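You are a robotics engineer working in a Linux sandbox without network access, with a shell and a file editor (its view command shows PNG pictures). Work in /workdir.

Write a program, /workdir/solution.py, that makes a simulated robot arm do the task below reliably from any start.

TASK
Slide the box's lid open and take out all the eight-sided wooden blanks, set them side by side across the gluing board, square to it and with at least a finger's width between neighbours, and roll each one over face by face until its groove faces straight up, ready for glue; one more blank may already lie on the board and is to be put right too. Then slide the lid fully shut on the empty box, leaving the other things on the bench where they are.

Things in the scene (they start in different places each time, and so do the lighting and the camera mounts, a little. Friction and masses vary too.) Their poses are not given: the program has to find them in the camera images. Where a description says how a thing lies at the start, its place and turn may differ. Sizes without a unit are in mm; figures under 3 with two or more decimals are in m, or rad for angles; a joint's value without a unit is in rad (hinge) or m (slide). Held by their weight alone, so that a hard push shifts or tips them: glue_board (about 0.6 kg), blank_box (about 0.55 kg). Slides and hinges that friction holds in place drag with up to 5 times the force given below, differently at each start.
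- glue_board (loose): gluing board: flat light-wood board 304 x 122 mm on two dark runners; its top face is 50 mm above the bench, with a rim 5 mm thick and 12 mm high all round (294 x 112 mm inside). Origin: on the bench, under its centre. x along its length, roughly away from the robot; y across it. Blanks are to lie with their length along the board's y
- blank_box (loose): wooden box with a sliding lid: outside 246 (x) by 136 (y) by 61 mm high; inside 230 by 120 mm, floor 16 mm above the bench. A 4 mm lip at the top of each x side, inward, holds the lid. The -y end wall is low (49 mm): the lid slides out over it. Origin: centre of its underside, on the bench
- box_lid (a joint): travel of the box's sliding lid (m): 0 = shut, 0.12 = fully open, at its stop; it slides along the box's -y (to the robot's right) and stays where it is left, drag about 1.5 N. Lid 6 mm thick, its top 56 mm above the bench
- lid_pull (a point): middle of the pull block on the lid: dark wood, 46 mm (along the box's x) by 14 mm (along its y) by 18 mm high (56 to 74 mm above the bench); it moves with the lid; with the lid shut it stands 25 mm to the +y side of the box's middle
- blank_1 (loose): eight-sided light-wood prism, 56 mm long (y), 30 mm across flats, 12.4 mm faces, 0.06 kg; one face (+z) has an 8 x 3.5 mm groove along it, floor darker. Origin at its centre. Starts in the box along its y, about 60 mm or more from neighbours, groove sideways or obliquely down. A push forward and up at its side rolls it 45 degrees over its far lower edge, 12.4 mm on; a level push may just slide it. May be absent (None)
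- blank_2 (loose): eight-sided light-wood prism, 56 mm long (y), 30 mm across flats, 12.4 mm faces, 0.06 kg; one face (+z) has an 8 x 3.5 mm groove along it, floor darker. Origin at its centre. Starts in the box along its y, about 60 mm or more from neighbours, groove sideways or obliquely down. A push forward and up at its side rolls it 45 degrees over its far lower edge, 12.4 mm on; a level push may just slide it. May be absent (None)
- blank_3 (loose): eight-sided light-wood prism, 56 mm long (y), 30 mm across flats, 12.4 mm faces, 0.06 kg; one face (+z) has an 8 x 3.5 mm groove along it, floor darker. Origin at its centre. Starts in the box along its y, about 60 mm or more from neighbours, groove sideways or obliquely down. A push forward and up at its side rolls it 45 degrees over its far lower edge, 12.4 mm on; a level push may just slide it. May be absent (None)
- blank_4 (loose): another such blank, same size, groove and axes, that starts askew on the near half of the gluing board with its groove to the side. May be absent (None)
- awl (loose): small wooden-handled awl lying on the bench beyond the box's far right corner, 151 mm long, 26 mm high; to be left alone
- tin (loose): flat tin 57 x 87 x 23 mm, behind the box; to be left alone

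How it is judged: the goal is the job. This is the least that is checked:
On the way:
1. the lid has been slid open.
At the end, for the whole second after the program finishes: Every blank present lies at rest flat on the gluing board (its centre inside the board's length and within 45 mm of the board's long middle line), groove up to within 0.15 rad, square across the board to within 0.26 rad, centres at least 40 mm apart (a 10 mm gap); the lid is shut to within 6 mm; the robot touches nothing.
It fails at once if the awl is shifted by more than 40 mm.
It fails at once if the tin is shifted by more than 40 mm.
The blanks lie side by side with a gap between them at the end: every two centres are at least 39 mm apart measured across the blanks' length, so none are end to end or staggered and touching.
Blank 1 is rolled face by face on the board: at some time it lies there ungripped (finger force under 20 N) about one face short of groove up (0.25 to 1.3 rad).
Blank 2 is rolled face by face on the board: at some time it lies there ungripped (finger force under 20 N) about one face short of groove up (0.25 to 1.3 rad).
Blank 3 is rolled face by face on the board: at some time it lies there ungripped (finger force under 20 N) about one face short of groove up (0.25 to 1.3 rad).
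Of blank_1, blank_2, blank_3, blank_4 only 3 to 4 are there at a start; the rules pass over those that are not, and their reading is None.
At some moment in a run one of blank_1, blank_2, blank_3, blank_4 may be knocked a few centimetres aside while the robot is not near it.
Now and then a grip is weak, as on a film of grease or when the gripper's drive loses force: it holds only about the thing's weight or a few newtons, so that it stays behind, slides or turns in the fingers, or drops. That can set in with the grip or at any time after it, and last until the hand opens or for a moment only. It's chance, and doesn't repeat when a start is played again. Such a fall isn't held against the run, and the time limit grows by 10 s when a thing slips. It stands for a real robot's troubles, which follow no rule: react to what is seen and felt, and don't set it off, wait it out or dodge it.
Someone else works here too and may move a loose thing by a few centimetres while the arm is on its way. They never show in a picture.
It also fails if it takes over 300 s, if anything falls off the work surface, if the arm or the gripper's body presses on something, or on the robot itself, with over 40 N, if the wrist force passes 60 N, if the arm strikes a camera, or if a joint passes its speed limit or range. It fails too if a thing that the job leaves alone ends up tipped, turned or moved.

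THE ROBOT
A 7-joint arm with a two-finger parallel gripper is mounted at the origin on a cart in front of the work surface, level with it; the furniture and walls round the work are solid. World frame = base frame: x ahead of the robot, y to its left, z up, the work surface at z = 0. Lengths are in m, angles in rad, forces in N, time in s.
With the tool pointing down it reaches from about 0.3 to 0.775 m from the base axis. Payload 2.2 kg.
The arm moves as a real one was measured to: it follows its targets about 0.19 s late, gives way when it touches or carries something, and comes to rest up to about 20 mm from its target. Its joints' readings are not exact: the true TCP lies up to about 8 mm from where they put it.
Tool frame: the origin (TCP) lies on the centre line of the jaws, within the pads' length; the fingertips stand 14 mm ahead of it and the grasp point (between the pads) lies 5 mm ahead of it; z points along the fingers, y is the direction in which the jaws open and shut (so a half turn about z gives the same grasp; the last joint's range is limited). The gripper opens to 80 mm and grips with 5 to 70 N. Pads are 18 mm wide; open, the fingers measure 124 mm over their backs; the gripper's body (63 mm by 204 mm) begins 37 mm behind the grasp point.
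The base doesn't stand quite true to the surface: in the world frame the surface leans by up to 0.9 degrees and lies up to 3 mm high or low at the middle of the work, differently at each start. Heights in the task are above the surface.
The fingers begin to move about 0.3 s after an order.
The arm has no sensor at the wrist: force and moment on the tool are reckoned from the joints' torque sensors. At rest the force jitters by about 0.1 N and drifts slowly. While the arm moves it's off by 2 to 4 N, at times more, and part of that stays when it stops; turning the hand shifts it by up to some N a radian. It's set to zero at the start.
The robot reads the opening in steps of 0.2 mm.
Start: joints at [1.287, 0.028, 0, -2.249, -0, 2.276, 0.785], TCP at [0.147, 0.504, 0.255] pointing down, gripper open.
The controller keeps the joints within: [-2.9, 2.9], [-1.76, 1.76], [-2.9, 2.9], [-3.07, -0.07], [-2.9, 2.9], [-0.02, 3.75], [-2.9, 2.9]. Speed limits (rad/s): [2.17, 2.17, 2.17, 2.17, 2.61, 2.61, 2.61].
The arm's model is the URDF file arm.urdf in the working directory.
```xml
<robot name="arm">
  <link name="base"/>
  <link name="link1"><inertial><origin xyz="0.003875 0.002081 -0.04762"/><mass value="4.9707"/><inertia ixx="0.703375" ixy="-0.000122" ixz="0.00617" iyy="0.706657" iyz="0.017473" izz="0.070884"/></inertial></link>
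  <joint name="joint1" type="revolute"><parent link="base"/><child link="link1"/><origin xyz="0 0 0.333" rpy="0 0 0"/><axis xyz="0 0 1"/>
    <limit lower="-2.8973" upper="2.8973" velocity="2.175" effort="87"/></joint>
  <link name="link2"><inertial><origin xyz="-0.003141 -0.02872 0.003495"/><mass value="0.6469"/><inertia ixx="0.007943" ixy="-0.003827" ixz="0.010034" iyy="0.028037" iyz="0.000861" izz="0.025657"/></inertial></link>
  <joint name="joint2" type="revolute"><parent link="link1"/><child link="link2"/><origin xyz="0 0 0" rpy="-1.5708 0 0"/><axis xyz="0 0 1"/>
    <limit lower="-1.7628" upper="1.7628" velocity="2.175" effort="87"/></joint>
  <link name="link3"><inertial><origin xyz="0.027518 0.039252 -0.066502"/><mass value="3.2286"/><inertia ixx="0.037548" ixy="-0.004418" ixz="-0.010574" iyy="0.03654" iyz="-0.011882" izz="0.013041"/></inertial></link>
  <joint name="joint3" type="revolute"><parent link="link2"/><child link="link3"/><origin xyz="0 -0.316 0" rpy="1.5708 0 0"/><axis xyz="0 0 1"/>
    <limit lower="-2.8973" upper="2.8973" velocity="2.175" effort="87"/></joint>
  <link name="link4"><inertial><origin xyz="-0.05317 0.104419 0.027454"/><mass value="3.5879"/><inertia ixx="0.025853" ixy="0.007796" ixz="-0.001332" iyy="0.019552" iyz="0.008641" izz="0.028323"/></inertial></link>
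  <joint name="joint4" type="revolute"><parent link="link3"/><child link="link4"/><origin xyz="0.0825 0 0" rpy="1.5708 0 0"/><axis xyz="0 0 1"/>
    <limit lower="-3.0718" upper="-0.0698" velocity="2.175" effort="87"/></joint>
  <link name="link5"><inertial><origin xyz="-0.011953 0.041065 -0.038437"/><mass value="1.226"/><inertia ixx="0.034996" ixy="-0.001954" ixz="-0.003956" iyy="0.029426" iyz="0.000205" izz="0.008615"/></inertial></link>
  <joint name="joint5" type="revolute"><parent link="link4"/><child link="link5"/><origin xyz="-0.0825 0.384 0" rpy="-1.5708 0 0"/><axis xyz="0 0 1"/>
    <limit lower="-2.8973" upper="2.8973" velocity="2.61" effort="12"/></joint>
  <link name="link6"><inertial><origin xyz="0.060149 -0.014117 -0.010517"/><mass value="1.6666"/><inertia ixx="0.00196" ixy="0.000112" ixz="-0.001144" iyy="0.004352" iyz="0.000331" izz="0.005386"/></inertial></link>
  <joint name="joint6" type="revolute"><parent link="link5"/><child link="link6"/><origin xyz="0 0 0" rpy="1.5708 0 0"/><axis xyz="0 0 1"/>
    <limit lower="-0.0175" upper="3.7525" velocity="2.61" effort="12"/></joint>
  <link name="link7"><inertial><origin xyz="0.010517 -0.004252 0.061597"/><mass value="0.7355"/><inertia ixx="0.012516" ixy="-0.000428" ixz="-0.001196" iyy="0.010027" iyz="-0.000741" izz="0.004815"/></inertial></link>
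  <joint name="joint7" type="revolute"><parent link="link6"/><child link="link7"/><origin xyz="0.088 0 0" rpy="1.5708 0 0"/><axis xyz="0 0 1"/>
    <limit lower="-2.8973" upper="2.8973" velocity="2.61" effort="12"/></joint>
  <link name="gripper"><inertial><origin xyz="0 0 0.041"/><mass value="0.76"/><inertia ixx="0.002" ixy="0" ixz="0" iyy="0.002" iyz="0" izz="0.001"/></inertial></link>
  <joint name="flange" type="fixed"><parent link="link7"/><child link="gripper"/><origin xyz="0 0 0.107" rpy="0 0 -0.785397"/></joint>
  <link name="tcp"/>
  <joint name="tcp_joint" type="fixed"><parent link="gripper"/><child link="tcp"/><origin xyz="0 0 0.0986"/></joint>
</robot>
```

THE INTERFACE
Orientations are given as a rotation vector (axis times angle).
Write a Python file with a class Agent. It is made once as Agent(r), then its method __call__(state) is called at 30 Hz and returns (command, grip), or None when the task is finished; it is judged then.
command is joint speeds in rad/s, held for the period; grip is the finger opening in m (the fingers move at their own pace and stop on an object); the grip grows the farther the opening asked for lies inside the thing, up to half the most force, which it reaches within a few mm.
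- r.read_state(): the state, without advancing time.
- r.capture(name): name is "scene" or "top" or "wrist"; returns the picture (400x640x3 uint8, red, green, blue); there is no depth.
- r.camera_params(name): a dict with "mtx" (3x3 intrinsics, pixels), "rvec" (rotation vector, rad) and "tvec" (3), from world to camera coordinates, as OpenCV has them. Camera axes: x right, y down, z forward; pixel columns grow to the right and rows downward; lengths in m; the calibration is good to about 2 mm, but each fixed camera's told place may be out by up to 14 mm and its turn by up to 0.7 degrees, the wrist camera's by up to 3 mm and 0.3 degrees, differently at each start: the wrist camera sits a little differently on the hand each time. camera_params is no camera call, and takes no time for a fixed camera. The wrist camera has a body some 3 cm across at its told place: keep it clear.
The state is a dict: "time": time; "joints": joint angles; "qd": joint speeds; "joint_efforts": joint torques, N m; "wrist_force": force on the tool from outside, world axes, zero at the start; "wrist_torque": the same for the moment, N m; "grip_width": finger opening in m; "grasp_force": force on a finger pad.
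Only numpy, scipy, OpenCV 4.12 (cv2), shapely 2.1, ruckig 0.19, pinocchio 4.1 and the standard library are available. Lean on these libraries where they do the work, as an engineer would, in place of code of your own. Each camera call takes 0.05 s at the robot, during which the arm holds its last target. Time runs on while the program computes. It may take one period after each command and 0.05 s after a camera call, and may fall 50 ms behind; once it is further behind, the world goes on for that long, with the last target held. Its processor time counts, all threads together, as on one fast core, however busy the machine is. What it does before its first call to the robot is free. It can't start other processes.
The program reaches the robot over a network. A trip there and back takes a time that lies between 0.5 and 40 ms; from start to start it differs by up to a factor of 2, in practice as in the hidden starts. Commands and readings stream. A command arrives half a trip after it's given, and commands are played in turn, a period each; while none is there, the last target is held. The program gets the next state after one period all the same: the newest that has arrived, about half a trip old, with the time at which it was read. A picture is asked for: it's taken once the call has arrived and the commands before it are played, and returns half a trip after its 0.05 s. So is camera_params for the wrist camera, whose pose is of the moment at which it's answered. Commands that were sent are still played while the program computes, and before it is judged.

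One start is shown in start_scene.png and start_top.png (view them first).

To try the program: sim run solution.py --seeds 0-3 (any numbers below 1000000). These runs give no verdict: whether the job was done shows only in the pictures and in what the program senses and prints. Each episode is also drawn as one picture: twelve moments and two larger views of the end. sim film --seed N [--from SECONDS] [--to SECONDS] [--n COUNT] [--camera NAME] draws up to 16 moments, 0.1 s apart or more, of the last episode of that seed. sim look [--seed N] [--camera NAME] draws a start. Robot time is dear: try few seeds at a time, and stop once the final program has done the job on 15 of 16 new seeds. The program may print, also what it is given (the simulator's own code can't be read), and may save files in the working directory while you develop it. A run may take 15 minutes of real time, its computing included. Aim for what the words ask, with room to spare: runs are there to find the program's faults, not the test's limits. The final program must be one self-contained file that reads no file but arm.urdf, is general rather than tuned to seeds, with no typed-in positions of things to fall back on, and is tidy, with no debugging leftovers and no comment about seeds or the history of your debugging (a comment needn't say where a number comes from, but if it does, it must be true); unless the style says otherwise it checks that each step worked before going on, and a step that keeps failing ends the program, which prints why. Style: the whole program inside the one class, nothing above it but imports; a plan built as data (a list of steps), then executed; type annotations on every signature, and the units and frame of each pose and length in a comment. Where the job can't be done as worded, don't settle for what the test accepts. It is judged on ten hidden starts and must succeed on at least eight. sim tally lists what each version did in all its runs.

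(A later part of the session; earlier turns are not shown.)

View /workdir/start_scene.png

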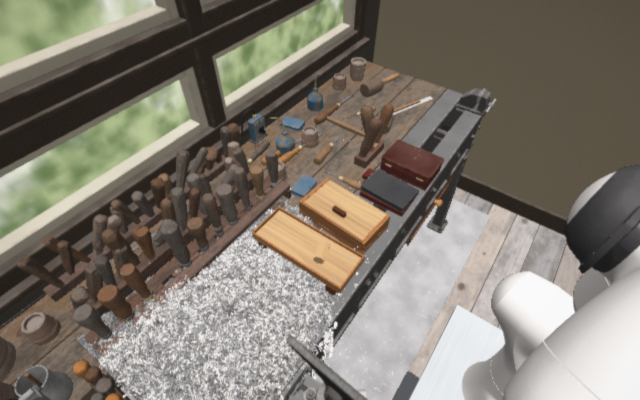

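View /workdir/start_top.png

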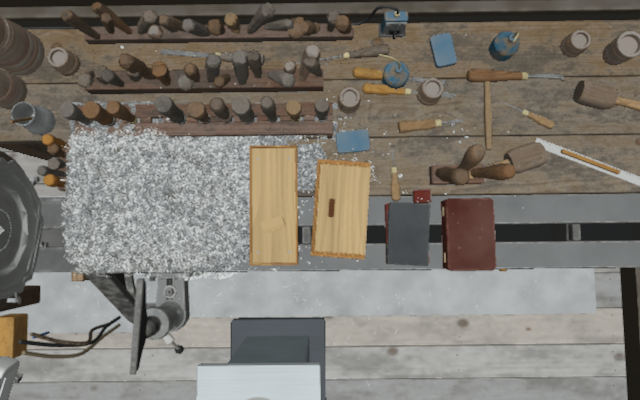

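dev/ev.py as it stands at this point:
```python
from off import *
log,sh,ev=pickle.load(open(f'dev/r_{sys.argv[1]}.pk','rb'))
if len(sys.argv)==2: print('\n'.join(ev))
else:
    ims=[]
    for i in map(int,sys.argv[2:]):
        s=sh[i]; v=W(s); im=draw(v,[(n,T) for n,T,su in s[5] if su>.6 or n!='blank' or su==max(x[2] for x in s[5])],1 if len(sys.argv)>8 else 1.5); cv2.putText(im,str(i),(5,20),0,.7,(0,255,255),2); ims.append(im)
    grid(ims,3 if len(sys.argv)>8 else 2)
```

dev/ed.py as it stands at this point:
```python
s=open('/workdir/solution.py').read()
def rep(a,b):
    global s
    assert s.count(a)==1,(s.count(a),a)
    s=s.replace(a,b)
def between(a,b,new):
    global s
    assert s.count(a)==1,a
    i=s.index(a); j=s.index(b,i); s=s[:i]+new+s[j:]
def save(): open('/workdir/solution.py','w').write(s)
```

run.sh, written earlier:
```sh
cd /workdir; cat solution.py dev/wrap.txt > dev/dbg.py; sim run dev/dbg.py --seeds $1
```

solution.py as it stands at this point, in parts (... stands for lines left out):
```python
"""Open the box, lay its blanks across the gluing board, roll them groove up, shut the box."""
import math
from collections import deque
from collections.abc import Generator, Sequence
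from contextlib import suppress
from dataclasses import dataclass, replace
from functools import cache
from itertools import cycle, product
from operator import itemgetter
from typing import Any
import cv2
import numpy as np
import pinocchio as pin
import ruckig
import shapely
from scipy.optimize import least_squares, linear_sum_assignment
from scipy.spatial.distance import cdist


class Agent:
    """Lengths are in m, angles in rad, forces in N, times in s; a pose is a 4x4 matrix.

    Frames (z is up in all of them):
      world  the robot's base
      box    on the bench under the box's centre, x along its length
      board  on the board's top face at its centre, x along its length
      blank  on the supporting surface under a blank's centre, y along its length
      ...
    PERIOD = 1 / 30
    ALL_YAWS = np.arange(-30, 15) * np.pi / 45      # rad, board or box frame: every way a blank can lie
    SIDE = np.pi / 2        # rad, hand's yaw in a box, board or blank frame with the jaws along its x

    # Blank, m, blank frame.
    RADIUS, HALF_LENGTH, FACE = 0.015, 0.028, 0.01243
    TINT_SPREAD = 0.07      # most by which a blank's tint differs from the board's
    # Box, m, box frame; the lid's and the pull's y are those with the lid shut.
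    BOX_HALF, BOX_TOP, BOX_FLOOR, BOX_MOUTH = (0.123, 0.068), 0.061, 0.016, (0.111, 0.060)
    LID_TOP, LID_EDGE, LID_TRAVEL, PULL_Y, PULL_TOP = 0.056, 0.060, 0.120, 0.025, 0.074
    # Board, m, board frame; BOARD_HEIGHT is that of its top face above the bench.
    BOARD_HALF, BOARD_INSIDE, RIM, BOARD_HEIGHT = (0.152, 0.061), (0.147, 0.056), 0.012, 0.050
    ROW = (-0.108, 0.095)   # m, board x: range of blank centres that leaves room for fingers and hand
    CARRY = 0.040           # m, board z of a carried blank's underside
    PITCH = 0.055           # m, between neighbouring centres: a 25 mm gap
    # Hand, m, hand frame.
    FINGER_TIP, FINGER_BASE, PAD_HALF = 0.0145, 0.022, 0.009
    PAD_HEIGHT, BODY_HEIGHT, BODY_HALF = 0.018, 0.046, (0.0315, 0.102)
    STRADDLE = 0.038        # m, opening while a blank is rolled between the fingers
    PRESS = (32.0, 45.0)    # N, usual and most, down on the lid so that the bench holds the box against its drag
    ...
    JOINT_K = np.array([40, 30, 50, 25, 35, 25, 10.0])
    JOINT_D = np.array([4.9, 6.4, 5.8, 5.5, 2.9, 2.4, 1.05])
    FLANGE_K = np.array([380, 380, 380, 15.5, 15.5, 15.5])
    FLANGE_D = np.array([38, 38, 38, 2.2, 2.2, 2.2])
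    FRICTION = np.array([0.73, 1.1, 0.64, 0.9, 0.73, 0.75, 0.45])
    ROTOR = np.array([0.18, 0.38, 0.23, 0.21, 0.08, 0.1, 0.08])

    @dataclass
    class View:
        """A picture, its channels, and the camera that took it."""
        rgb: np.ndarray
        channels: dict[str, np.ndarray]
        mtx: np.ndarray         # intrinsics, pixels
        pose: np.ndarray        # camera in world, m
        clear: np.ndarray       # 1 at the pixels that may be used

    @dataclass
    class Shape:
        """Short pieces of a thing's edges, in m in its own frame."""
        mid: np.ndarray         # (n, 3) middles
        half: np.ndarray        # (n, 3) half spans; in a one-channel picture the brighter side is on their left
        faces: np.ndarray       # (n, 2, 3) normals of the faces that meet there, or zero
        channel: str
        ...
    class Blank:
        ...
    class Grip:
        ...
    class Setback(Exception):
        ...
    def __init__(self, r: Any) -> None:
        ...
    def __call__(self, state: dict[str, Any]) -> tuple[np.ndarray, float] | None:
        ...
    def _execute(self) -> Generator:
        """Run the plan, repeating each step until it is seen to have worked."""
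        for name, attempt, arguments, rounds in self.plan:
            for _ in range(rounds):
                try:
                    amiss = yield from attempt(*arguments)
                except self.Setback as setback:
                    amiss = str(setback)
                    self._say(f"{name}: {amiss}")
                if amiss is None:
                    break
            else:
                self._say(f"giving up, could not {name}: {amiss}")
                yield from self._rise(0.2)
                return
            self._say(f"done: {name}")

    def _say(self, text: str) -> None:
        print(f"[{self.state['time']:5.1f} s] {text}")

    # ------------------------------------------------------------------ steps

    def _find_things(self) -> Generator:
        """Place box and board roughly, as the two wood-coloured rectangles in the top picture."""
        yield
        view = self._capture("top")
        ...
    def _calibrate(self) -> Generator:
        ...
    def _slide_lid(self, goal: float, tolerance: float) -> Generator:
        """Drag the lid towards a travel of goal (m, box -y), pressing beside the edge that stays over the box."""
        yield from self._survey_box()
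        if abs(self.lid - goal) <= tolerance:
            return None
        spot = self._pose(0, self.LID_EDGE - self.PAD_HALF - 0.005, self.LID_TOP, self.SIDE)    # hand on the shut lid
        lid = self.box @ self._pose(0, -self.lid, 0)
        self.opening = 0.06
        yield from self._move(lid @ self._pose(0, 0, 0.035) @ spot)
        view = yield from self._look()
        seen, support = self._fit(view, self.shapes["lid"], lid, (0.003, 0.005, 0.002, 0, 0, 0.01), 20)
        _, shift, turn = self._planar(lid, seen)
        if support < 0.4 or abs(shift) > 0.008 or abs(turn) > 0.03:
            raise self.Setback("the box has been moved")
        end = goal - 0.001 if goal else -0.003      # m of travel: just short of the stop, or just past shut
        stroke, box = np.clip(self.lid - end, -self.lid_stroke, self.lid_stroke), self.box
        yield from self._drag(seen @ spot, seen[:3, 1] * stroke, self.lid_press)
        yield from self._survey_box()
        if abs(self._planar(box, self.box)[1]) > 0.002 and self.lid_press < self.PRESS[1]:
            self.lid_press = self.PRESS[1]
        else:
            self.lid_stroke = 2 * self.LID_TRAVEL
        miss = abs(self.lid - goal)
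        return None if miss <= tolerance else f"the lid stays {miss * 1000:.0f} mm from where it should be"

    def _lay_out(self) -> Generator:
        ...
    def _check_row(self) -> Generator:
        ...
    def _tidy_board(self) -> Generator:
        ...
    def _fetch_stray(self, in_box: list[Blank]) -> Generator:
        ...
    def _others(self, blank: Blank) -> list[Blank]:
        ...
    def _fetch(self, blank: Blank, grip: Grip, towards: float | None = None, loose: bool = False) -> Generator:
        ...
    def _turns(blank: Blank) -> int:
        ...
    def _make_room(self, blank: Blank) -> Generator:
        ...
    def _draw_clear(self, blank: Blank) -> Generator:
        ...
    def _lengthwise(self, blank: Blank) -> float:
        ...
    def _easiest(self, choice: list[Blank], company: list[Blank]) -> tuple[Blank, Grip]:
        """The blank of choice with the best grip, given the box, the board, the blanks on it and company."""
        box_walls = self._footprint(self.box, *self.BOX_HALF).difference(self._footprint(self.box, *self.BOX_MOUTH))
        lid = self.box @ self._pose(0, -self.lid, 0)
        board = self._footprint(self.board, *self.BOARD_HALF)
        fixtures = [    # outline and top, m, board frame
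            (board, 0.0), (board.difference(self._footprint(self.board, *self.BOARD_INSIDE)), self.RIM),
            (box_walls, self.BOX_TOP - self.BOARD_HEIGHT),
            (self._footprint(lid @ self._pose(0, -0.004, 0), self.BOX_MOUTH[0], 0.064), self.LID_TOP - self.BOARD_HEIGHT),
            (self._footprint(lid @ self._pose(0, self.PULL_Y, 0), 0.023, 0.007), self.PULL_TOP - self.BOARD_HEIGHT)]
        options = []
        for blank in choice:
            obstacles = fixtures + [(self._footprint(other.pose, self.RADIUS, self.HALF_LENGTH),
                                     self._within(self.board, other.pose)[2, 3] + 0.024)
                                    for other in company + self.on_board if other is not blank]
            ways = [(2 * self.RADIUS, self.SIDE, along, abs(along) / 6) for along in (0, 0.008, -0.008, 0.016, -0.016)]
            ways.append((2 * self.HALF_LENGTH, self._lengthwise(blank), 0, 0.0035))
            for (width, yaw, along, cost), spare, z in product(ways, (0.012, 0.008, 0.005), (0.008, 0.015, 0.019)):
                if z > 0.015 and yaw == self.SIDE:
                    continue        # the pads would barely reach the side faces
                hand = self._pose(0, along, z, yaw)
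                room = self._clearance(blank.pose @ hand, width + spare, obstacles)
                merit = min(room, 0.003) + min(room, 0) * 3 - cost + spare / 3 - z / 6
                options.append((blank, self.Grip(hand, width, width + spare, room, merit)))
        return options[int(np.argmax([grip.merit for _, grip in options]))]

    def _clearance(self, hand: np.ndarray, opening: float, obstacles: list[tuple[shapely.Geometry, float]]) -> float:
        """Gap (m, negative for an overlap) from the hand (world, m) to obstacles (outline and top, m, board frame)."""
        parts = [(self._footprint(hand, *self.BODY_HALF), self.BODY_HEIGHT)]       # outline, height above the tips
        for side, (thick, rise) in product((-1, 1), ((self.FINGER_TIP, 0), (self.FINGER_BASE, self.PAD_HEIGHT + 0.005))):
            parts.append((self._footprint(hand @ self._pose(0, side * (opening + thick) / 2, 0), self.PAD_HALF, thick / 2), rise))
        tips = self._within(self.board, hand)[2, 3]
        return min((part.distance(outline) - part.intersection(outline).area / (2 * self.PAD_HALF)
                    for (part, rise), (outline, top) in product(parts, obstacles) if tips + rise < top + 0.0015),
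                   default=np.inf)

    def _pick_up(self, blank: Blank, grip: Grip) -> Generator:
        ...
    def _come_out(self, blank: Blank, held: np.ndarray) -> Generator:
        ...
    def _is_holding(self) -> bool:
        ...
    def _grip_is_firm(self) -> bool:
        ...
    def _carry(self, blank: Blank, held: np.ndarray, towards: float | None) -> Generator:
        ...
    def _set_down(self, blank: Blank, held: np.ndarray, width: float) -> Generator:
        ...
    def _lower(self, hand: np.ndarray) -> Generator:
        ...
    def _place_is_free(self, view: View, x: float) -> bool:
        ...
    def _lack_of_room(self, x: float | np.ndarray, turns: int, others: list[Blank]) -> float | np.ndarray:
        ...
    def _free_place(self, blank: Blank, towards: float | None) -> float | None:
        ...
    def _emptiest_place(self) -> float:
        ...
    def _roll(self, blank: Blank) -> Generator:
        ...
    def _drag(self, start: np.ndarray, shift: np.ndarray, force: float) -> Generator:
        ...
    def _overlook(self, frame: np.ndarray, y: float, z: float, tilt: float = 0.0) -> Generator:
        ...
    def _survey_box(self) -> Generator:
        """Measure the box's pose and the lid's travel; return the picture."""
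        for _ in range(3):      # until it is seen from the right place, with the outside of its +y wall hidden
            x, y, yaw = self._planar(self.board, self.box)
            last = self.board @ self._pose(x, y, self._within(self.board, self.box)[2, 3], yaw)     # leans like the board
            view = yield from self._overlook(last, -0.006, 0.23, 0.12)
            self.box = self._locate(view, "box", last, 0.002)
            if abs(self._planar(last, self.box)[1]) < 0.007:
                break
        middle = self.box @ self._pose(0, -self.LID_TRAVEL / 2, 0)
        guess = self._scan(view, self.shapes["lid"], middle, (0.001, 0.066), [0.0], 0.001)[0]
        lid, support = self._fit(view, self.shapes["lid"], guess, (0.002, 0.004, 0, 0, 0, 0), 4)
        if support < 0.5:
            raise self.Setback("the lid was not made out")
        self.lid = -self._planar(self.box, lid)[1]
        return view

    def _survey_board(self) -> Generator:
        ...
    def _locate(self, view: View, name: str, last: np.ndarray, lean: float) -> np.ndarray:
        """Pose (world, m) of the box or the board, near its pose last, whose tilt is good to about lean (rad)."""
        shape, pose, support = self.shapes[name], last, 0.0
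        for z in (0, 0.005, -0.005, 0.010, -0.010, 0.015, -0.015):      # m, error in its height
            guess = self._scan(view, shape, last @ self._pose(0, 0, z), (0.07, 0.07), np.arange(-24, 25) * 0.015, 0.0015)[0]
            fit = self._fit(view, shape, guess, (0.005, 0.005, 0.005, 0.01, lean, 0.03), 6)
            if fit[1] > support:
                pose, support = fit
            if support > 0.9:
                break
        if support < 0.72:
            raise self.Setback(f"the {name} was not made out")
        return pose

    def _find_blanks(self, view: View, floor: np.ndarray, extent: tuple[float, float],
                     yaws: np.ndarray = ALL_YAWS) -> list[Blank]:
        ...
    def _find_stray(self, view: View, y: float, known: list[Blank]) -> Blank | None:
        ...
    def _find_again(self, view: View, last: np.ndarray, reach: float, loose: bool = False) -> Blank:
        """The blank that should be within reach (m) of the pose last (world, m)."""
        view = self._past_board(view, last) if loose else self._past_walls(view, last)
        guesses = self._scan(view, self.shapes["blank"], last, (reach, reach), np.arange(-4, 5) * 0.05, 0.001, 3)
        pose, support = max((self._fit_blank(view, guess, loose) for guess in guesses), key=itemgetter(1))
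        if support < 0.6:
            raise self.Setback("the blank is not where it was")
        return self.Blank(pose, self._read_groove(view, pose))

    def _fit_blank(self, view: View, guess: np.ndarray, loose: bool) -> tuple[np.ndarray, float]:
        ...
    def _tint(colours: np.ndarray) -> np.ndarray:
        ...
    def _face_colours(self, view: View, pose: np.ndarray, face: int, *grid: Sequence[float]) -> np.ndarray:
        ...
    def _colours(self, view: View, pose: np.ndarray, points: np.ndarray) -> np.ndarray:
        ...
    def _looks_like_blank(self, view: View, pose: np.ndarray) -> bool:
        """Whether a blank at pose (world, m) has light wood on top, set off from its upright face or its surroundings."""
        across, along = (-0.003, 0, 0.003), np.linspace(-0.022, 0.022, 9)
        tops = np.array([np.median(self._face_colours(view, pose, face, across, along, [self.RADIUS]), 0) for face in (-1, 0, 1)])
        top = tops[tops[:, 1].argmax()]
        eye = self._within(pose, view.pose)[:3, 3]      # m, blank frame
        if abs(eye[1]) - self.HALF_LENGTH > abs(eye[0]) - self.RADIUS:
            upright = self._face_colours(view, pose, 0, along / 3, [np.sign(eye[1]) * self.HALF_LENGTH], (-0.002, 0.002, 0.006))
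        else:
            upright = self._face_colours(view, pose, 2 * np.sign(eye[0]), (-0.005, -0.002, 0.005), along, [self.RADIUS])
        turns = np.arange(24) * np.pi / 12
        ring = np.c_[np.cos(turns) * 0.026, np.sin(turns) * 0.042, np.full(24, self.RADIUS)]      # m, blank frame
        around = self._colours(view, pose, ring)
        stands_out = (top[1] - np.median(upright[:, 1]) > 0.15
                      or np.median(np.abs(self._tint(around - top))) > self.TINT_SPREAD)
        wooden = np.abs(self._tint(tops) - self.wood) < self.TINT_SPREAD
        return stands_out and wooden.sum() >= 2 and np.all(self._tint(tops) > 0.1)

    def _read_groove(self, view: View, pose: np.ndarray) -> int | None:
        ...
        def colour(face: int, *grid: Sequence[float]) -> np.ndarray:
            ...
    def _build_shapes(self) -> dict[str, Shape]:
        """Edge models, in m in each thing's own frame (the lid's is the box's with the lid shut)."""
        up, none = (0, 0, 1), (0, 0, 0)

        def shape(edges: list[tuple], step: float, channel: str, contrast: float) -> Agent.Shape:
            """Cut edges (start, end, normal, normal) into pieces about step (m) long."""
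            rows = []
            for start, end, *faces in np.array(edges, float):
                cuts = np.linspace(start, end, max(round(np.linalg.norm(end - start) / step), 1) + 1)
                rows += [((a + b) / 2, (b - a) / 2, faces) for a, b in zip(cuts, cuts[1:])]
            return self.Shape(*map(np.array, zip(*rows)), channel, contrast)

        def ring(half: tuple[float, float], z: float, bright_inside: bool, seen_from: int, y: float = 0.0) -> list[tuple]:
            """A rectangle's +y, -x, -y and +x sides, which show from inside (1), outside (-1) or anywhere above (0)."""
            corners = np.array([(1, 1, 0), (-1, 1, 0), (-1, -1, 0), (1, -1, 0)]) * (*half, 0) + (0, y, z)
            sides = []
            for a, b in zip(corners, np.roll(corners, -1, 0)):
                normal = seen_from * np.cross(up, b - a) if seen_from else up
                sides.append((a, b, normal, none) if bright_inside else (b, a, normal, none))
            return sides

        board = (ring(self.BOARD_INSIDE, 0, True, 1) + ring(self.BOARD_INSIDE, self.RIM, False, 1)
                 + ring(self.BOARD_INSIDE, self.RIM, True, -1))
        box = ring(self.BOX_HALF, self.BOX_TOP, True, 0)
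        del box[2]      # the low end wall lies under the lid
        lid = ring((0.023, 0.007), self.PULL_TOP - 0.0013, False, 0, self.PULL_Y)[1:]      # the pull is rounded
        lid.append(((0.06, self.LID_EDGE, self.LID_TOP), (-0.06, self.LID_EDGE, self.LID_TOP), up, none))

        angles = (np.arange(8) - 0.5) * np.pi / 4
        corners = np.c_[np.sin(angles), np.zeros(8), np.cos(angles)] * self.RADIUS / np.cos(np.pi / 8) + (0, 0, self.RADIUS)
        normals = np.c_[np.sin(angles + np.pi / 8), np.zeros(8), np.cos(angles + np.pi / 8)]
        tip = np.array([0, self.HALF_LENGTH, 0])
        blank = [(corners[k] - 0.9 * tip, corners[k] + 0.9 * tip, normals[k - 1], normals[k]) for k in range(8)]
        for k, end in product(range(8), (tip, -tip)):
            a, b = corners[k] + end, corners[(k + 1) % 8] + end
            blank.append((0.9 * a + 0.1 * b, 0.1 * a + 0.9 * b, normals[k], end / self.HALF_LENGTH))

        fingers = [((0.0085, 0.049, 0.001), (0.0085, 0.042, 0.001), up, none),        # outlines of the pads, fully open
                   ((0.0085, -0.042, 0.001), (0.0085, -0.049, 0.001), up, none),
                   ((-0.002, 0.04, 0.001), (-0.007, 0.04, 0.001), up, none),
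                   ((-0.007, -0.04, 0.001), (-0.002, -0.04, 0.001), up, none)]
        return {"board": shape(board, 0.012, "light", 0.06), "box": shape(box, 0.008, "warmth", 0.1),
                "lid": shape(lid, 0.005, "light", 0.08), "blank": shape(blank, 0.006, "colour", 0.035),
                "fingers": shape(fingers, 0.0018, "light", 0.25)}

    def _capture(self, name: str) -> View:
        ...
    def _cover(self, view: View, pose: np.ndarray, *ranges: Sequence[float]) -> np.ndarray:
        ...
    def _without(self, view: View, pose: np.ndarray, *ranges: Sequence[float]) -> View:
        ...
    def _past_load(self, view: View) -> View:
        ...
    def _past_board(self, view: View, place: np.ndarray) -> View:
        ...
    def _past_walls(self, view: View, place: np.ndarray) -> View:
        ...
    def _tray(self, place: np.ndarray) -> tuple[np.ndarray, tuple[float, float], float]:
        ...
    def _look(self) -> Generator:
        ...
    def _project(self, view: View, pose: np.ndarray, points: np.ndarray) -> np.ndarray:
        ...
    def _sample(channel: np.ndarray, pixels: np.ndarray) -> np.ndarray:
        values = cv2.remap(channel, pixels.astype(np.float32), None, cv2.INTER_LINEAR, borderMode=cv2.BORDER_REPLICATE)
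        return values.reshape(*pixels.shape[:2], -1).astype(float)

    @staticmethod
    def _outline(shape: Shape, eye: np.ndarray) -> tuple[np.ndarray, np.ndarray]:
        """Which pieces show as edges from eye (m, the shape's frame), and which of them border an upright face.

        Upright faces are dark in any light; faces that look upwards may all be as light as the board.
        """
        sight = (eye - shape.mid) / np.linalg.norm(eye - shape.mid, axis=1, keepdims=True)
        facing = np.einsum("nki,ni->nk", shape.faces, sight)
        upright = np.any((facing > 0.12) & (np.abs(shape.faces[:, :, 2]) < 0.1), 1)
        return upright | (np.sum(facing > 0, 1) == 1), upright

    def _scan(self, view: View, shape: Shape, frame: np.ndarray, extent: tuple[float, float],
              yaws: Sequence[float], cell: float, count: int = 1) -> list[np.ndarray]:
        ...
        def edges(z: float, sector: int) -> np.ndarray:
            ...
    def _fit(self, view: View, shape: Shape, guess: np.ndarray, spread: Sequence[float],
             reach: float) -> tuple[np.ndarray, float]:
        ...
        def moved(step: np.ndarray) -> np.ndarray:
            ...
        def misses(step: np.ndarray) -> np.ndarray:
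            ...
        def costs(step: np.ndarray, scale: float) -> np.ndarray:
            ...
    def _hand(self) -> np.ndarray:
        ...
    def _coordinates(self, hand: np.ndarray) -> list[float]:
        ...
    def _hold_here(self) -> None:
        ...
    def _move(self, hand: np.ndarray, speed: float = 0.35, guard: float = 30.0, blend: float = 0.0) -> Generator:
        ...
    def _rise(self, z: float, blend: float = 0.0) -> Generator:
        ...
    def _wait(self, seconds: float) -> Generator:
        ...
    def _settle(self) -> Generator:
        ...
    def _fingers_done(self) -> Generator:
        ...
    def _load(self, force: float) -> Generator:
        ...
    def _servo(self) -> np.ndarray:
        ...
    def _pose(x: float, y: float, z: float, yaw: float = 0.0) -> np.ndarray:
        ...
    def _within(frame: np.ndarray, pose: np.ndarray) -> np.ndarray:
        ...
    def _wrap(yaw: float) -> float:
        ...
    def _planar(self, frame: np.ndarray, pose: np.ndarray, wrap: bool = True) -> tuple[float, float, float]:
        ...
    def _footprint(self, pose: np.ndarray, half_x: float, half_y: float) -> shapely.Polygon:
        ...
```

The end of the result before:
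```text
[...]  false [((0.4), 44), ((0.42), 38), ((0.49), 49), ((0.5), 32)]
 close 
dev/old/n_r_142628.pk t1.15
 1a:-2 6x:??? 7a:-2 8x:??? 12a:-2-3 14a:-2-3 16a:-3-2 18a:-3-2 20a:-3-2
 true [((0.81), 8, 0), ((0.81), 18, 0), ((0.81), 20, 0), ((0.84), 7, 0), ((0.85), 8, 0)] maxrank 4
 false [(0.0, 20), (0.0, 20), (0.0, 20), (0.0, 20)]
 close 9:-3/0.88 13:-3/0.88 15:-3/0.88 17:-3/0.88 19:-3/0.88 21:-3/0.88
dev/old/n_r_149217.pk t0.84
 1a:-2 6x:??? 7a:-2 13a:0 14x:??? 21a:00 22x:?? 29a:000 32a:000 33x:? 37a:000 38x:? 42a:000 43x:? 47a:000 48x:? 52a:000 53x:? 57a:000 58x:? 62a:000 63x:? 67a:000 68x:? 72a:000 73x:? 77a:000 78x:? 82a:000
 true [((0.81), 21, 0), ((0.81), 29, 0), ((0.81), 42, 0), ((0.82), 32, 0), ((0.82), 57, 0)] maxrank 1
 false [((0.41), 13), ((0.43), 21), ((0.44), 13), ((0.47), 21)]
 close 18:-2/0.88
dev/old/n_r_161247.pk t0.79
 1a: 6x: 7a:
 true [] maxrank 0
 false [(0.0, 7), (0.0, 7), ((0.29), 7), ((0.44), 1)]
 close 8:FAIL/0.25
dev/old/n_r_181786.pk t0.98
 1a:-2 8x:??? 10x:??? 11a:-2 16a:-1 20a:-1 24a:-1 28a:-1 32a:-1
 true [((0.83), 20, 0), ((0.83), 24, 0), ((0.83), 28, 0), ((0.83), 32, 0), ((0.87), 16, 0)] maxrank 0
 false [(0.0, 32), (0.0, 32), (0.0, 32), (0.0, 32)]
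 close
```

```bash
cd /workdir && python dev/ev.py 160788 18 19 20 21
```

View /workdir/dev/m.png

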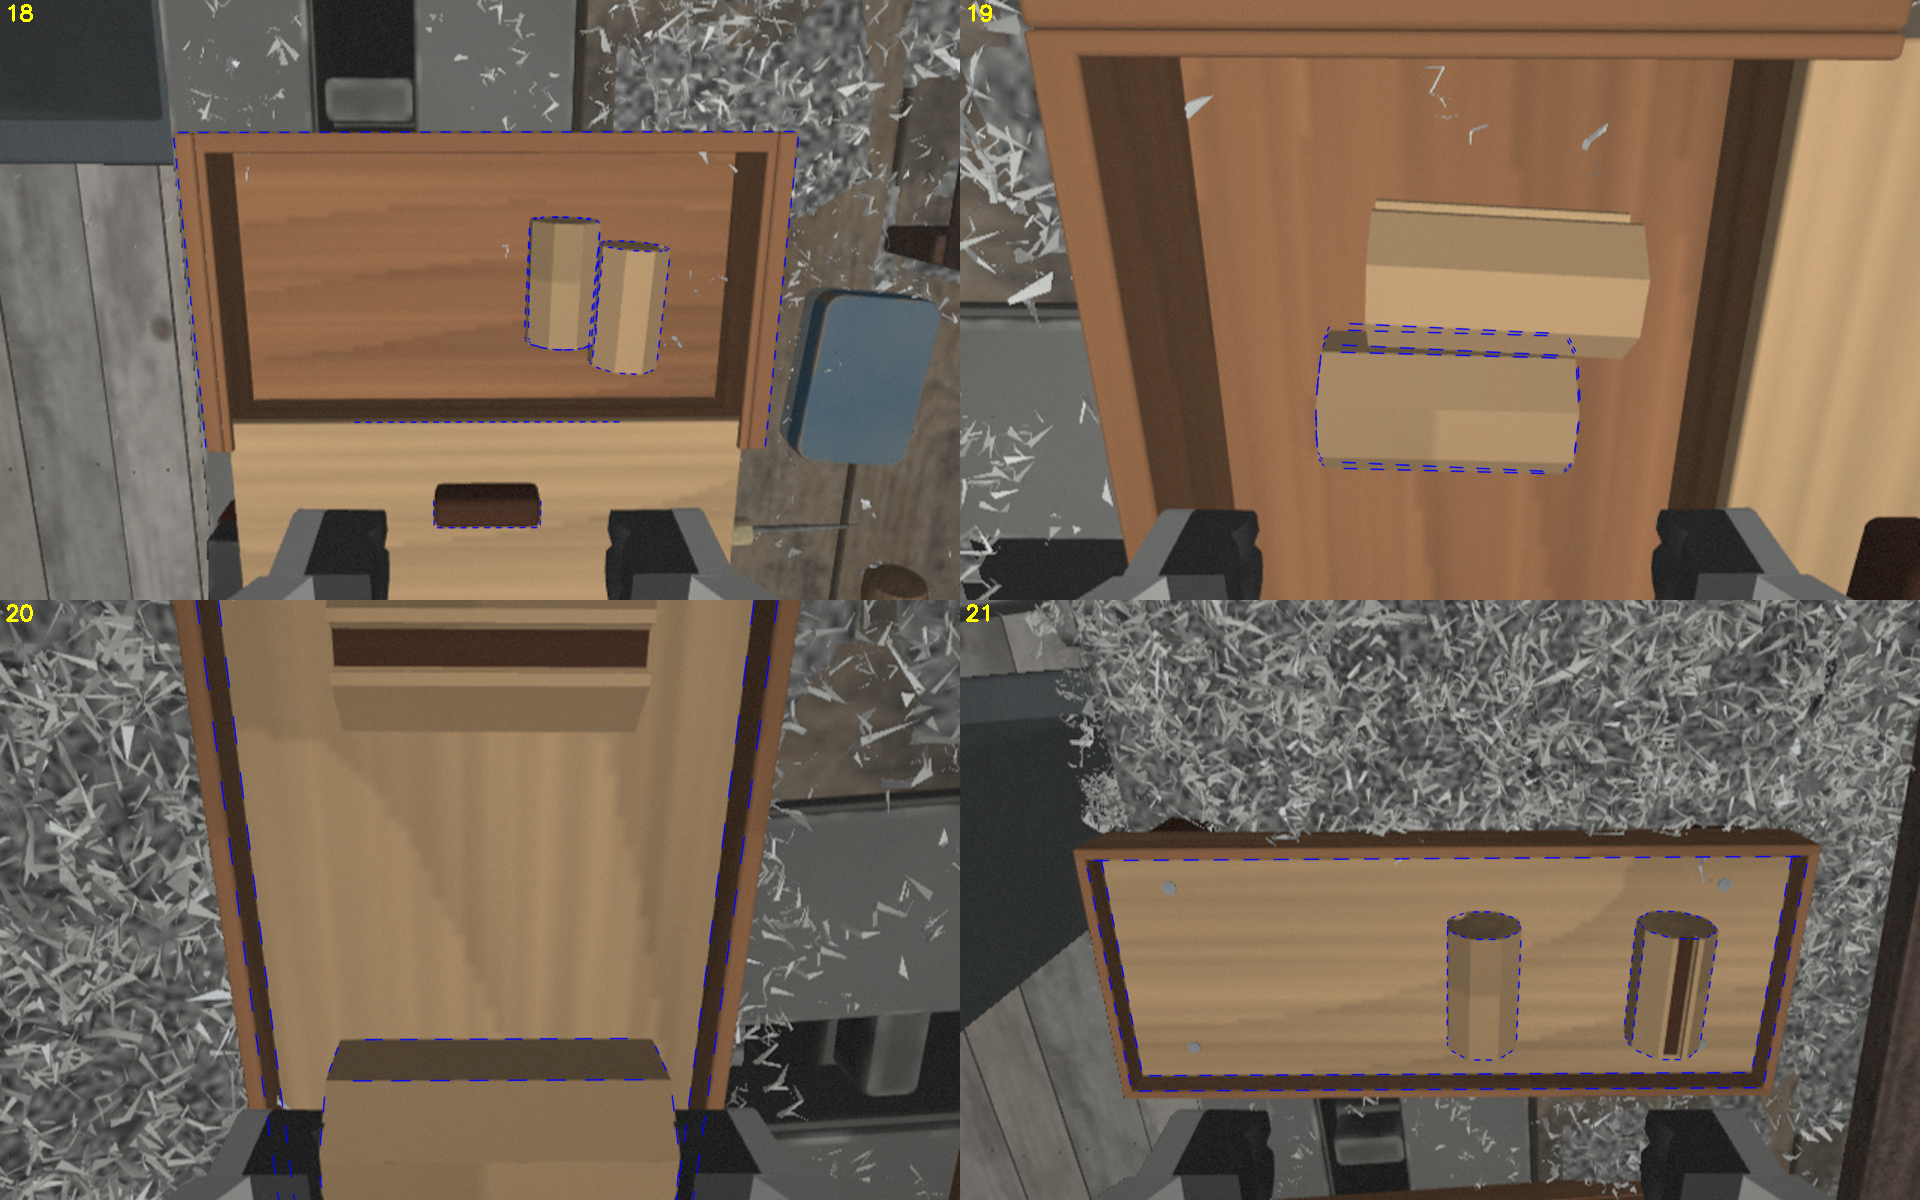

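```bash
cd /workdir && cat > dev/e16.py <<'E'
from ed import *
rep('''        if support < 0.6:
            raise self.Setback("the blank is not''','''        if support < 0.5:
            raise self.Setback("the blank is not''')
rep('''"""Open the box, lay its blanks across the gluing board, roll them groove up, shut the box."""
''','')
rep('''    """Lengths are in m, angles in rad''','''    """Opens the box, lays its blanks across the gluing board, rolls them groove up and shuts the box.

    Lengths are in m, angles in rad''')
rep("Upright faces are dark in any light; faces that look upwards may all be as light as the board.","Upright faces are mostly darker than the board; faces that look upwards may all be as light as it is.")
rep('''            self._say(f"done: {name}")
''','''            self._say(f"done: {name}")
        self._report()

    def _report(self) -> None:
        """Print the state of the work as last seen."""
        self._say(f"the lid is {self.lid * 1000:.1f} mm from shut")
        for blank in self.on_board:
            x, y, yaw = self._planar(self.board, blank.pose)
            self._say(f"blank at ({x * 1000:.0f}, {y * 1000:.0f}) mm on the board, {yaw:.2f} rad askew, "
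                      f"groove {blank.groove} faces from up")
''')
save()
E
cd dev && python e16.py; cd ..; awk 'length>120 {print FILENAME":"NR": "$0}' solution.py; python -m pyflakes solution.py 2>&1 | head
```

```text
solution.py:290:             elif any(abs(self._planar(self.board, other.pose)[0] - x) < self.PITCH - 0.007 for other in self._others(blank)):
solution.py:375:             (self._footprint(lid @ self._pose(0, -0.004, 0), self.BOX_MOUTH[0], 0.064), self.LID_TOP - self.BOARD_HEIGHT),
solution.py:396:         for side, (thick, rise) in product((-1, 1), ((self.FINGER_TIP, 0), (self.FINGER_BASE, self.PAD_HEIGHT + 0.005))):
solution.py:397:             parts.append((self._footprint(hand @ self._pose(0, side * (opening + thick) / 2, 0), self.PAD_HALF, thick / 2), rise))
solution.py:486:         """By how much (m) a blank that rolls turns faces to +x from x (m, board frame) gets too near others or the ends."""
solution.py:541:                 yield from self._move(start @ self._pose(way * (gap + push), 0, height + 0.82 * push, self.SIDE), speed, 8)
solution.py:573:             last = self.board @ self._pose(x, y, self._within(self.board, self.box)[2, 3], yaw)     # leans like the board
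solution.py:604:             guess = self._scan(view, shape, last @ self._pose(0, 0, z), (0.07, 0.07), np.arange(-24, 25) * 0.015, 0.0015)[0]
solution.py:621:             guesses = self._scan(view, self.shapes["blank"], floor @ self._pose(x, 0, 0), (half, extent[1]), yaws, 0.001, 7)
solution.py:678:             sunk = np.max(np.abs((x, y)) + np.abs(self._pose(0, 0, 0, yaw)[:2, :2]) @ (self.RADIUS, self.HALF_LENGTH) - inside)
solution.py:698:         """Whether a blank at pose (world, m) has light wood on top, set off from its upright face or its surroundings."""
solution.py:700:         tops = np.array([np.median(self._face_colours(view, pose, face, across, along, [self.RADIUS]), 0) for face in (-1, 0, 1)])
solution.py:704:             upright = self._face_colours(view, pose, 0, along / 3, [np.sign(eye[1]) * self.HALF_LENGTH], (-0.002, 0.002, 0.006))
solution.py:753:         def ring(half: tuple[float, float], z: float, bright_inside: bool, seen_from: int, y: float = 0.0) -> list[tuple]:
solution.py:770:         corners = np.c_[np.sin(angles), np.zeros(8), np.cos(angles)] * self.RADIUS / np.cos(np.pi / 8) + (0, 0, self.RADIUS)
solution.py:794:         view = self.View(rgb, channels, np.array(told["mtx"]), pose, np.pad(np.ones(np.array(rgb.shape[:2]) - 8, np.float32), 4))
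solution.py:833:         """The board or the box, whichever is nearer place (world, m): its pose, and its opening's half sides and z (m)."""
solution.py:869:         The picture is mapped onto the level planes that hold the edges, where a shift of the shape is a shift of pixels.
solution.py:887:             """How much each cell at height z (m) looks like an edge that heads sector sixteenths of a half turn from x."""
```

```bash
cd /workdir && cat > dev/e17.py <<'E'
from ed import *
rep('''            x, y, yaw = self._planar(self.board, blank.pose)
            if not blank.rolled''','''            x, y, yaw = self._planar(self.board, blank.pose)
            spacings = [abs(self._planar(self.board, other.pose)[0] - x) for other in self._others(blank)]      # m
            if not blank.rolled''')
rep('''            elif any(abs(self._planar(self.board, other.pose)[0] - x) < self.PITCH - 0.007 for other in self._others(blank)):''','''            elif min(spacings, default=np.inf) < self.PITCH - 0.007:''')
between('''        lid = self.box @ self._pose(0, -self.lid, 0)
        board = self._footprint(''','''        options = []''','''        lid = self._footprint(self.box @ self._pose(0, -self.lid - 0.004, 0), self.BOX_MOUTH[0], 0.064)
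        pull = self._footprint(self.box @ self._pose(0, self.PULL_Y - self.lid, 0), *self.PULL_HALF)
        board = self._footprint(self.board, *self.BOARD_HALF)
        fixtures = [    # outline and top, m, board frame
            (board, 0.0), (board.difference(self._footprint(self.board, *self.BOARD_INSIDE)), self.RIM),
            (box_walls, self.BOX_TOP - self.BOARD_HEIGHT), (lid, self.LID_TOP - self.BOARD_HEIGHT),
            (pull, self.PULL_TOP - self.BOARD_HEIGHT)]
''')
rep('''    LID_TOP, LID_EDGE, LID_TRAVEL, PULL_Y, PULL_TOP = 0.056, 0.060, 0.120, 0.025, 0.074
''','''    LID_TOP, LID_EDGE, LID_TRAVEL = 0.056, 0.060, 0.120
    PULL_HALF, PULL_Y, PULL_TOP = (0.023, 0.007), 0.025, 0.074
''')
rep('ring((0.023, 0.007), self.PULL_TOP','ring(self.PULL_HALF, self.PULL_TOP')
between('''        for side, (thick, rise) in product((-1, 1), ((self.FINGER_TIP''','''        tips = self._within''','''        for thick, rise in ((self.FINGER_TIP, 0), (self.FINGER_BASE, self.PAD_HEIGHT + 0.005)):
            for side in (-1, 1):
                finger = hand @ self._pose(0, side * (opening + thick) / 2, 0)
                parts.append((self._footprint(finger, self.PAD_HALF, thick / 2), rise))
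''')
rep('''"""By how much (m) a blank that rolls turns faces to +x from x (m, board frame) gets too near others or the ends."""''','''"""How much too near (m) a blank gets to others or the ends, rolling turns faces from x (m, board frame)."""''')
rep('''                yield from self._move(start @ self._pose(way * (gap + push), 0, height + 0.82 * push, self.SIDE), speed, 8)''','''                hand = self._pose(way * (gap + push), 0, height + 0.82 * push, self.SIDE)       # in the blank frame, m
                yield from self._move(start @ hand, speed, 8)''')
rep('''[2, 3], yaw)     # leans like the board''','''[2, 3], yaw)     # same lean''')
rep('''        for z in (0, 0.005, -0.005, 0.010, -0.010, 0.015, -0.015):      # m, error in its height
            guess = self._scan(view, shape, last @ self._pose(0, 0, z), (0.07, 0.07), np.arange(-24, 25) * 0.015, 0.0015)[0]''','''        yaws = np.arange(-24, 25) * 0.015       # rad, from last
        for z in (0, 0.005, -0.005, 0.010, -0.010, 0.015, -0.015):      # m, error in its height
            guess = self._scan(view, shape, last @ self._pose(0, 0, z), (0.07, 0.07), yaws, 0.0015)[0]''')
rep('''            guesses = self._scan(view, self.shapes["blank"], floor @ self._pose(x, 0, 0), (half, extent[1]), yaws, 0.001, 7)''','''            tile = floor @ self._pose(x, 0, 0)
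            guesses = self._scan(view, self.shapes["blank"], tile, (half, extent[1]), yaws, 0.001, 7)''')
rep('''            sunk = np.max(np.abs((x, y)) + np.abs(self._pose(0, 0, 0, yaw)[:2, :2]) @ (self.RADIUS, self.HALF_LENGTH) - inside)''','''            reach = np.abs(self._pose(0, 0, 0, yaw)[:2, :2]) @ (self.RADIUS, self.HALF_LENGTH)      # m, along x and y
            sunk = np.max(np.abs((x, y)) + reach - inside)''')
rep('''has light wood on top, set off from its upright face or its surroundings."""''','''has wood on top, set off from its upright face or its surroundings."""''')
rep('''        tops = np.array([np.median(self._face_colours(view, pose, face, across, along, [self.RADIUS]), 0) for face in (-1, 0, 1)])''','''        tops = np.array([np.median(self._face_colours(view, pose, face, across, along, [self.RADIUS]), 0)
                         for face in (-1, 0, 1)])''')
rep('''        across, along = (-0.003, 0, 0.003), np.linspace(-0.022, 0.022, 9)
''','''        across, along = (-0.003, 0, 0.003), np.linspace(-0.022, 0.022, 9)       # m, on a face
''')
rep('''            upright = self._face_colours(view, pose, 0, along / 3, [np.sign(eye[1]) * self.HALF_LENGTH], (-0.002, 0.002, 0.006))
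        else:
            upright = self._face_colours(view, pose, 2 * np.sign(eye[0]), (-0.005, -0.002, 0.005), along, [self.RADIUS])
''','''            face, grid = 0, (along / 3, [np.sign(eye[1]) * self.HALF_LENGTH], (-0.002, 0.002, 0.006))
        else:
            face, grid = 2 * np.sign(eye[0]), ((-0.005, -0.002, 0.005), along, [self.RADIUS])
        upright = self._face_colours(view, pose, face, *grid)
''')
rep('''        def ring(half: tuple[float, float], z: float, bright_inside: bool, seen_from: int, y: float = 0.0) -> list[tuple]:
            """A rectangle's +y, -x, -y and +x sides, which show from inside (1), outside (-1) or anywhere above (0)."""''','''        def ring(half: Sequence[float], z: float, bright_inside: bool, seen_from: int, y: float = 0.0) -> list[tuple]:
            """A rectangle's +y, -x, -y and +x sides (m), which show from inside (1), outside (-1) or above (0)."""''')
rep('''        corners = np.c_[np.sin(angles), np.zeros(8), np.cos(angles)] * self.RADIUS / np.cos(np.pi / 8) + (0, 0, self.RADIUS)''','''        corners = self.RADIUS * (np.c_[np.sin(angles), np.zeros(8), np.cos(angles)] / np.cos(np.pi / 8) + up)''')
rep('''        view = self.View(rgb, channels, np.array(told["mtx"]), pose, np.pad(np.ones(np.array(rgb.shape[:2]) - 8, np.float32), 4))''','''        inner = np.pad(np.ones(np.array(rgb.shape[:2]) - 8, np.float32), 4)
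        view = self.View(channels, np.array(told["mtx"]), pose, inner, rgb)''')
rep('''        rgb: np.ndarray
        channels: dict[str, np.ndarray]''','''        channels: dict[str, np.ndarray]''')
rep('''that may be used
''','''that may be used
        rgb: np.ndarray
''')
rep('''"""The board or the box, whichever is nearer place (world, m): its pose, and its opening's half sides and z (m)."""''','''"""Of board and box, the one nearer place (world, m): its pose, and its opening's half sides and z (m)."""''')
rep('''The picture is mapped onto the level planes that hold the edges, where a shift of the shape is a shift of pixels.''','''The picture is mapped onto the level planes that hold the edges, where shifting the shape shifts pixels.''')
rep('''"""How much each cell at height z (m) looks like an edge that heads sector sixteenths of a half turn from x."""''','''"""How much each cell at height z (m) looks like an edge that heads sector * pi / 16 rad from x."""''')
rep('''        """A picture, its channels, and the camera that took it."""''','''        """A picture's channels, the camera that took it, and the picture itself."""''')
save()
E
cd dev && python e17.py; cd ..; awk 'length>120 {print FILENAME":"NR": "$0}' solution.py
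python - <<'E'
import ast
src=open('/workdir/solution.py').read(); t=ast.parse(src)
print([type(n).__name__ for n in t.body])
for n in ast.walk(t):
    if isinstance(n,ast.FunctionDef):
        a=n.args
        if n.returns is None or any(x.annotation is None and x.arg!='self' for x in a.args+([a.vararg] if a.vararg else [])): print('unannotated',n.name)
        if src.count(n.name)<2 and not n.name.startswith('__'): print('unused',n.name)
    if isinstance(n,ast.Lambda): print('lambda')
import re
for w in set(re.findall(r'\b[A-Z][A-Z_]{2,}\b',src)):
    if len(re.findall(r'\b'+w+r'\b',src))<2: print('once',w)
for n in t.body[:-1]:
    for a in n.names:
        w=a.asname or a.name
        if len(re.findall(r'\b'+w+r'\b',src))<2: print('unused import',w)
E
bash dev/run.sh 11,13,14,15
```

```text
['Import', 'ImportFrom', 'ImportFrom', 'ImportFrom', 'ImportFrom', 'ImportFrom', 'ImportFrom', 'ImportFrom', 'ImportFrom', 'Import', 'Import', 'Import', 'Import', 'Import', 'ImportFrom', 'ImportFrom', 'ClassDef']
once RETR_EXTERNAL
once WARP_INVERSE_MAP
once OP_FRAME
once MORPH_OPEN
once BORDER_REPLICATE
once CHAIN_APPROX_SIMPLE
seed 11: ran (151.77 s, 7.92 s of it while the program computed)
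  peaks (forces smoothed over 0.04 s; joint_speed as a share of its limit): {'wrist_N': 36.64, 'joint_speed': 0.53}; upsets: ['blank_3 knocked at 26.5 s']
  printed:
    tag 166776
    [  0.0 s] done: find the box and the board
    [  6.5 s] done: calibrate the wrist camera
    [ 27.0 s] done: slide the lid open
    [136.3 s] done: lay out and roll the blanks
    [147.8 s] done: slide the lid shut
    [149.6 s] done: check the row of blanks
    [149.6 s] the lid is 0.1 mm from shut
    [149.6 s] blank at (-106, -3) mm on the board, -0.02 rad askew, groove 0 faces from up
    [149.6 s] blank at (96, -1) mm on the board, -0.00 rad askew, groove 0 faces from up
    [149.6 s] blank at (-49, -2) mm on the board, -0.00 rad askew, groove 0 faces from up
    [149.6 s] blank at (45, -1) mm on the board, -0.01 rad askew, groove 0 faces from up
    rolls ['-2@69', '-1@82', '0@94', '2@-83', '1@-96', '0@-109', '-3@5', '-2@18', '-1@30', '0@43', '1@-38', '0@-51']
    fix [4.2863 1.6833 1.3072] lid 0.1 final [([-106.41, -2.94, -0.02], 0), ([96.46, -0.61, -0.0], 0), ([-48.54, -1.78, -0.0], 0), ([45.28, -1.29, -0.01], 0)]
seed 13: ran (138.04 s, 8.55 s of it while the program computed)
  peaks (forces smoothed over 0.04 s; joint_speed as a share of its limit): {'wrist_N': 36.63, 'joint_speed': 0.5}; upsets: ['blank_1 knocked at 58.5 s']
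  printed:
    tag 133674
    [  0.0 s] done: find the box and the board
    [  7.5 s] done: calibrate the wrist camera
    [ 28.1 s] done: slide the lid open
    [ 56.4 s] lay out and roll the blanks: the blank shifted in the fingers
    [122.4 s] done: lay out and roll the blanks
    [133.7 s] done: slide the lid shut
    [135.7 s] done: check the row of blanks
    [135.7 s] the lid is 0.3 mm from shut
    [135.7 s] blank at (40, -2) mm on the board, -0.00 rad askew, groove 0 faces from up
    [135.7 s] blank at (96, -0) mm on the board, -0.01 rad askew, groove 0 faces from up
    [135.7 s] blank at (-47, -2) mm on the board, -0.00 rad askew, groove 0 faces from up
    [135.7 s] blank at (-106, -2) mm on the board, -0.01 rad askew, groove 0 faces from up
    rolls ['-2@69', '-1@81', '0@94', '2@-83', '1@-95', '0@-108', '-3@3', '-2@14', '-1@25', '0@38', '3@-14', '2@-25', '1@-37', '0@-49']
    fix [ 1.9581  2.3291 -0.8957] lid 0.3 final [([40.27, -1.78, -0.0], 0), ([95.84, -0.09, -0.01], 0), ([-47.14, -1.67, -0.0], 0), ([-105.57, -2.0, -0.01], 0)]
seed 14: ran (109.22 s, 4.42 s of it while the program computed)
  peaks (forces smoothed over 0.04 s; joint_speed as a share of its limit): {'wrist_N': 36.11, 'joint_speed': 0.52}; upsets: ['blank_4 knocked at 61.0 s']
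  printed:
    tag 138618
    [  0.0 s] done: find the box and the board
    [  7.2 s] done: calibrate the wrist camera
    [ 27.3 s] done: slide the lid open
    [ 93.7 s] done: lay out and roll the blanks
    [105.2 s] done: slide the lid shut
    [107.1 s] done: check the row of blanks
    [107.1 s] the lid is 0.0 mm from shut
    [107.1 s] blank at (-105, -2) mm on the board, -0.00 rad askew, groove 0 faces from up
    [107.1 s] blank at (64, -0) mm on the board, -0.00 rad askew, groove 0 faces from up
    [107.1 s] blank at (-48, -1) mm on the board, -0.00 rad askew, groove 0 faces from up
    rolls ['-2@69', '-1@81', '0@93', '3@-72', '2@-82', '1@-94', '0@-106', '2@-26', '1@-37', '0@-49']
    fix [ 3.213   1.7438 -0.0685] lid 0.0 final [([-104.95, -2.21, -0.0], 0), ([64.47, -0.27, -0.0], 0), ([-47.94, -1.3, -0.0], 0)]
seed 15: ran (116.81 s, 4.62 s of it while the program computed)
  peaks (forces smoothed over 0.04 s; joint_speed as a share of its limit): {'wrist_N': 36.56, 'joint_speed': 0.52}; upsets: ['blank_3 knocked at 38.8 s']
  printed:
    tag 148411
    [  0.0 s] done: find the box and the board
    [  7.5 s] done: calibrate the wrist camera
    [ 28.0 s] done: slide the lid open
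    [101.3 s] done: lay out and roll the blanks
    [112.8 s] done: slide the lid shut
    [114.8 s] done: check the row of blanks
    [114.8 s] the lid is 0.2 mm from shut
    [114.8 s] blank at (-106, -3) mm on the board, 0.00 rad askew, groove 0 faces from up
    [114.8 s] blank at (95, -2) mm on the board, -0.01 rad askew, groove 0 faces from up
    [114.8 s] blank at (-49, -3) mm on the board, -0.00 rad askew, groove 0 faces from up
    rolls ['2@-83', '1@-95', '0@-108', '-3@58', '-2@69', '-1@80', '0@93', '3@-14', '2@-26', '1@-37', '0@-50']
    fix [ 1.1643 -1.782  -1.2992] lid 0.2 final [([-106.24, -2.76, 0.0], 0), ([94.65, -1.66, -0.01], 0), ([-48.51, -2.63, -0.0], 0)]
seed 11 drawn, picture: /workdir/pics/film_31_11.png
seed 13 drawn, picture: /workdir/pics/film_31_13.png
seed 14 drawn, picture: /workdir/pics/film_31_14.png
seed 15 drawn, picture: /workdir/pics/film_31_15.png
4 run
```

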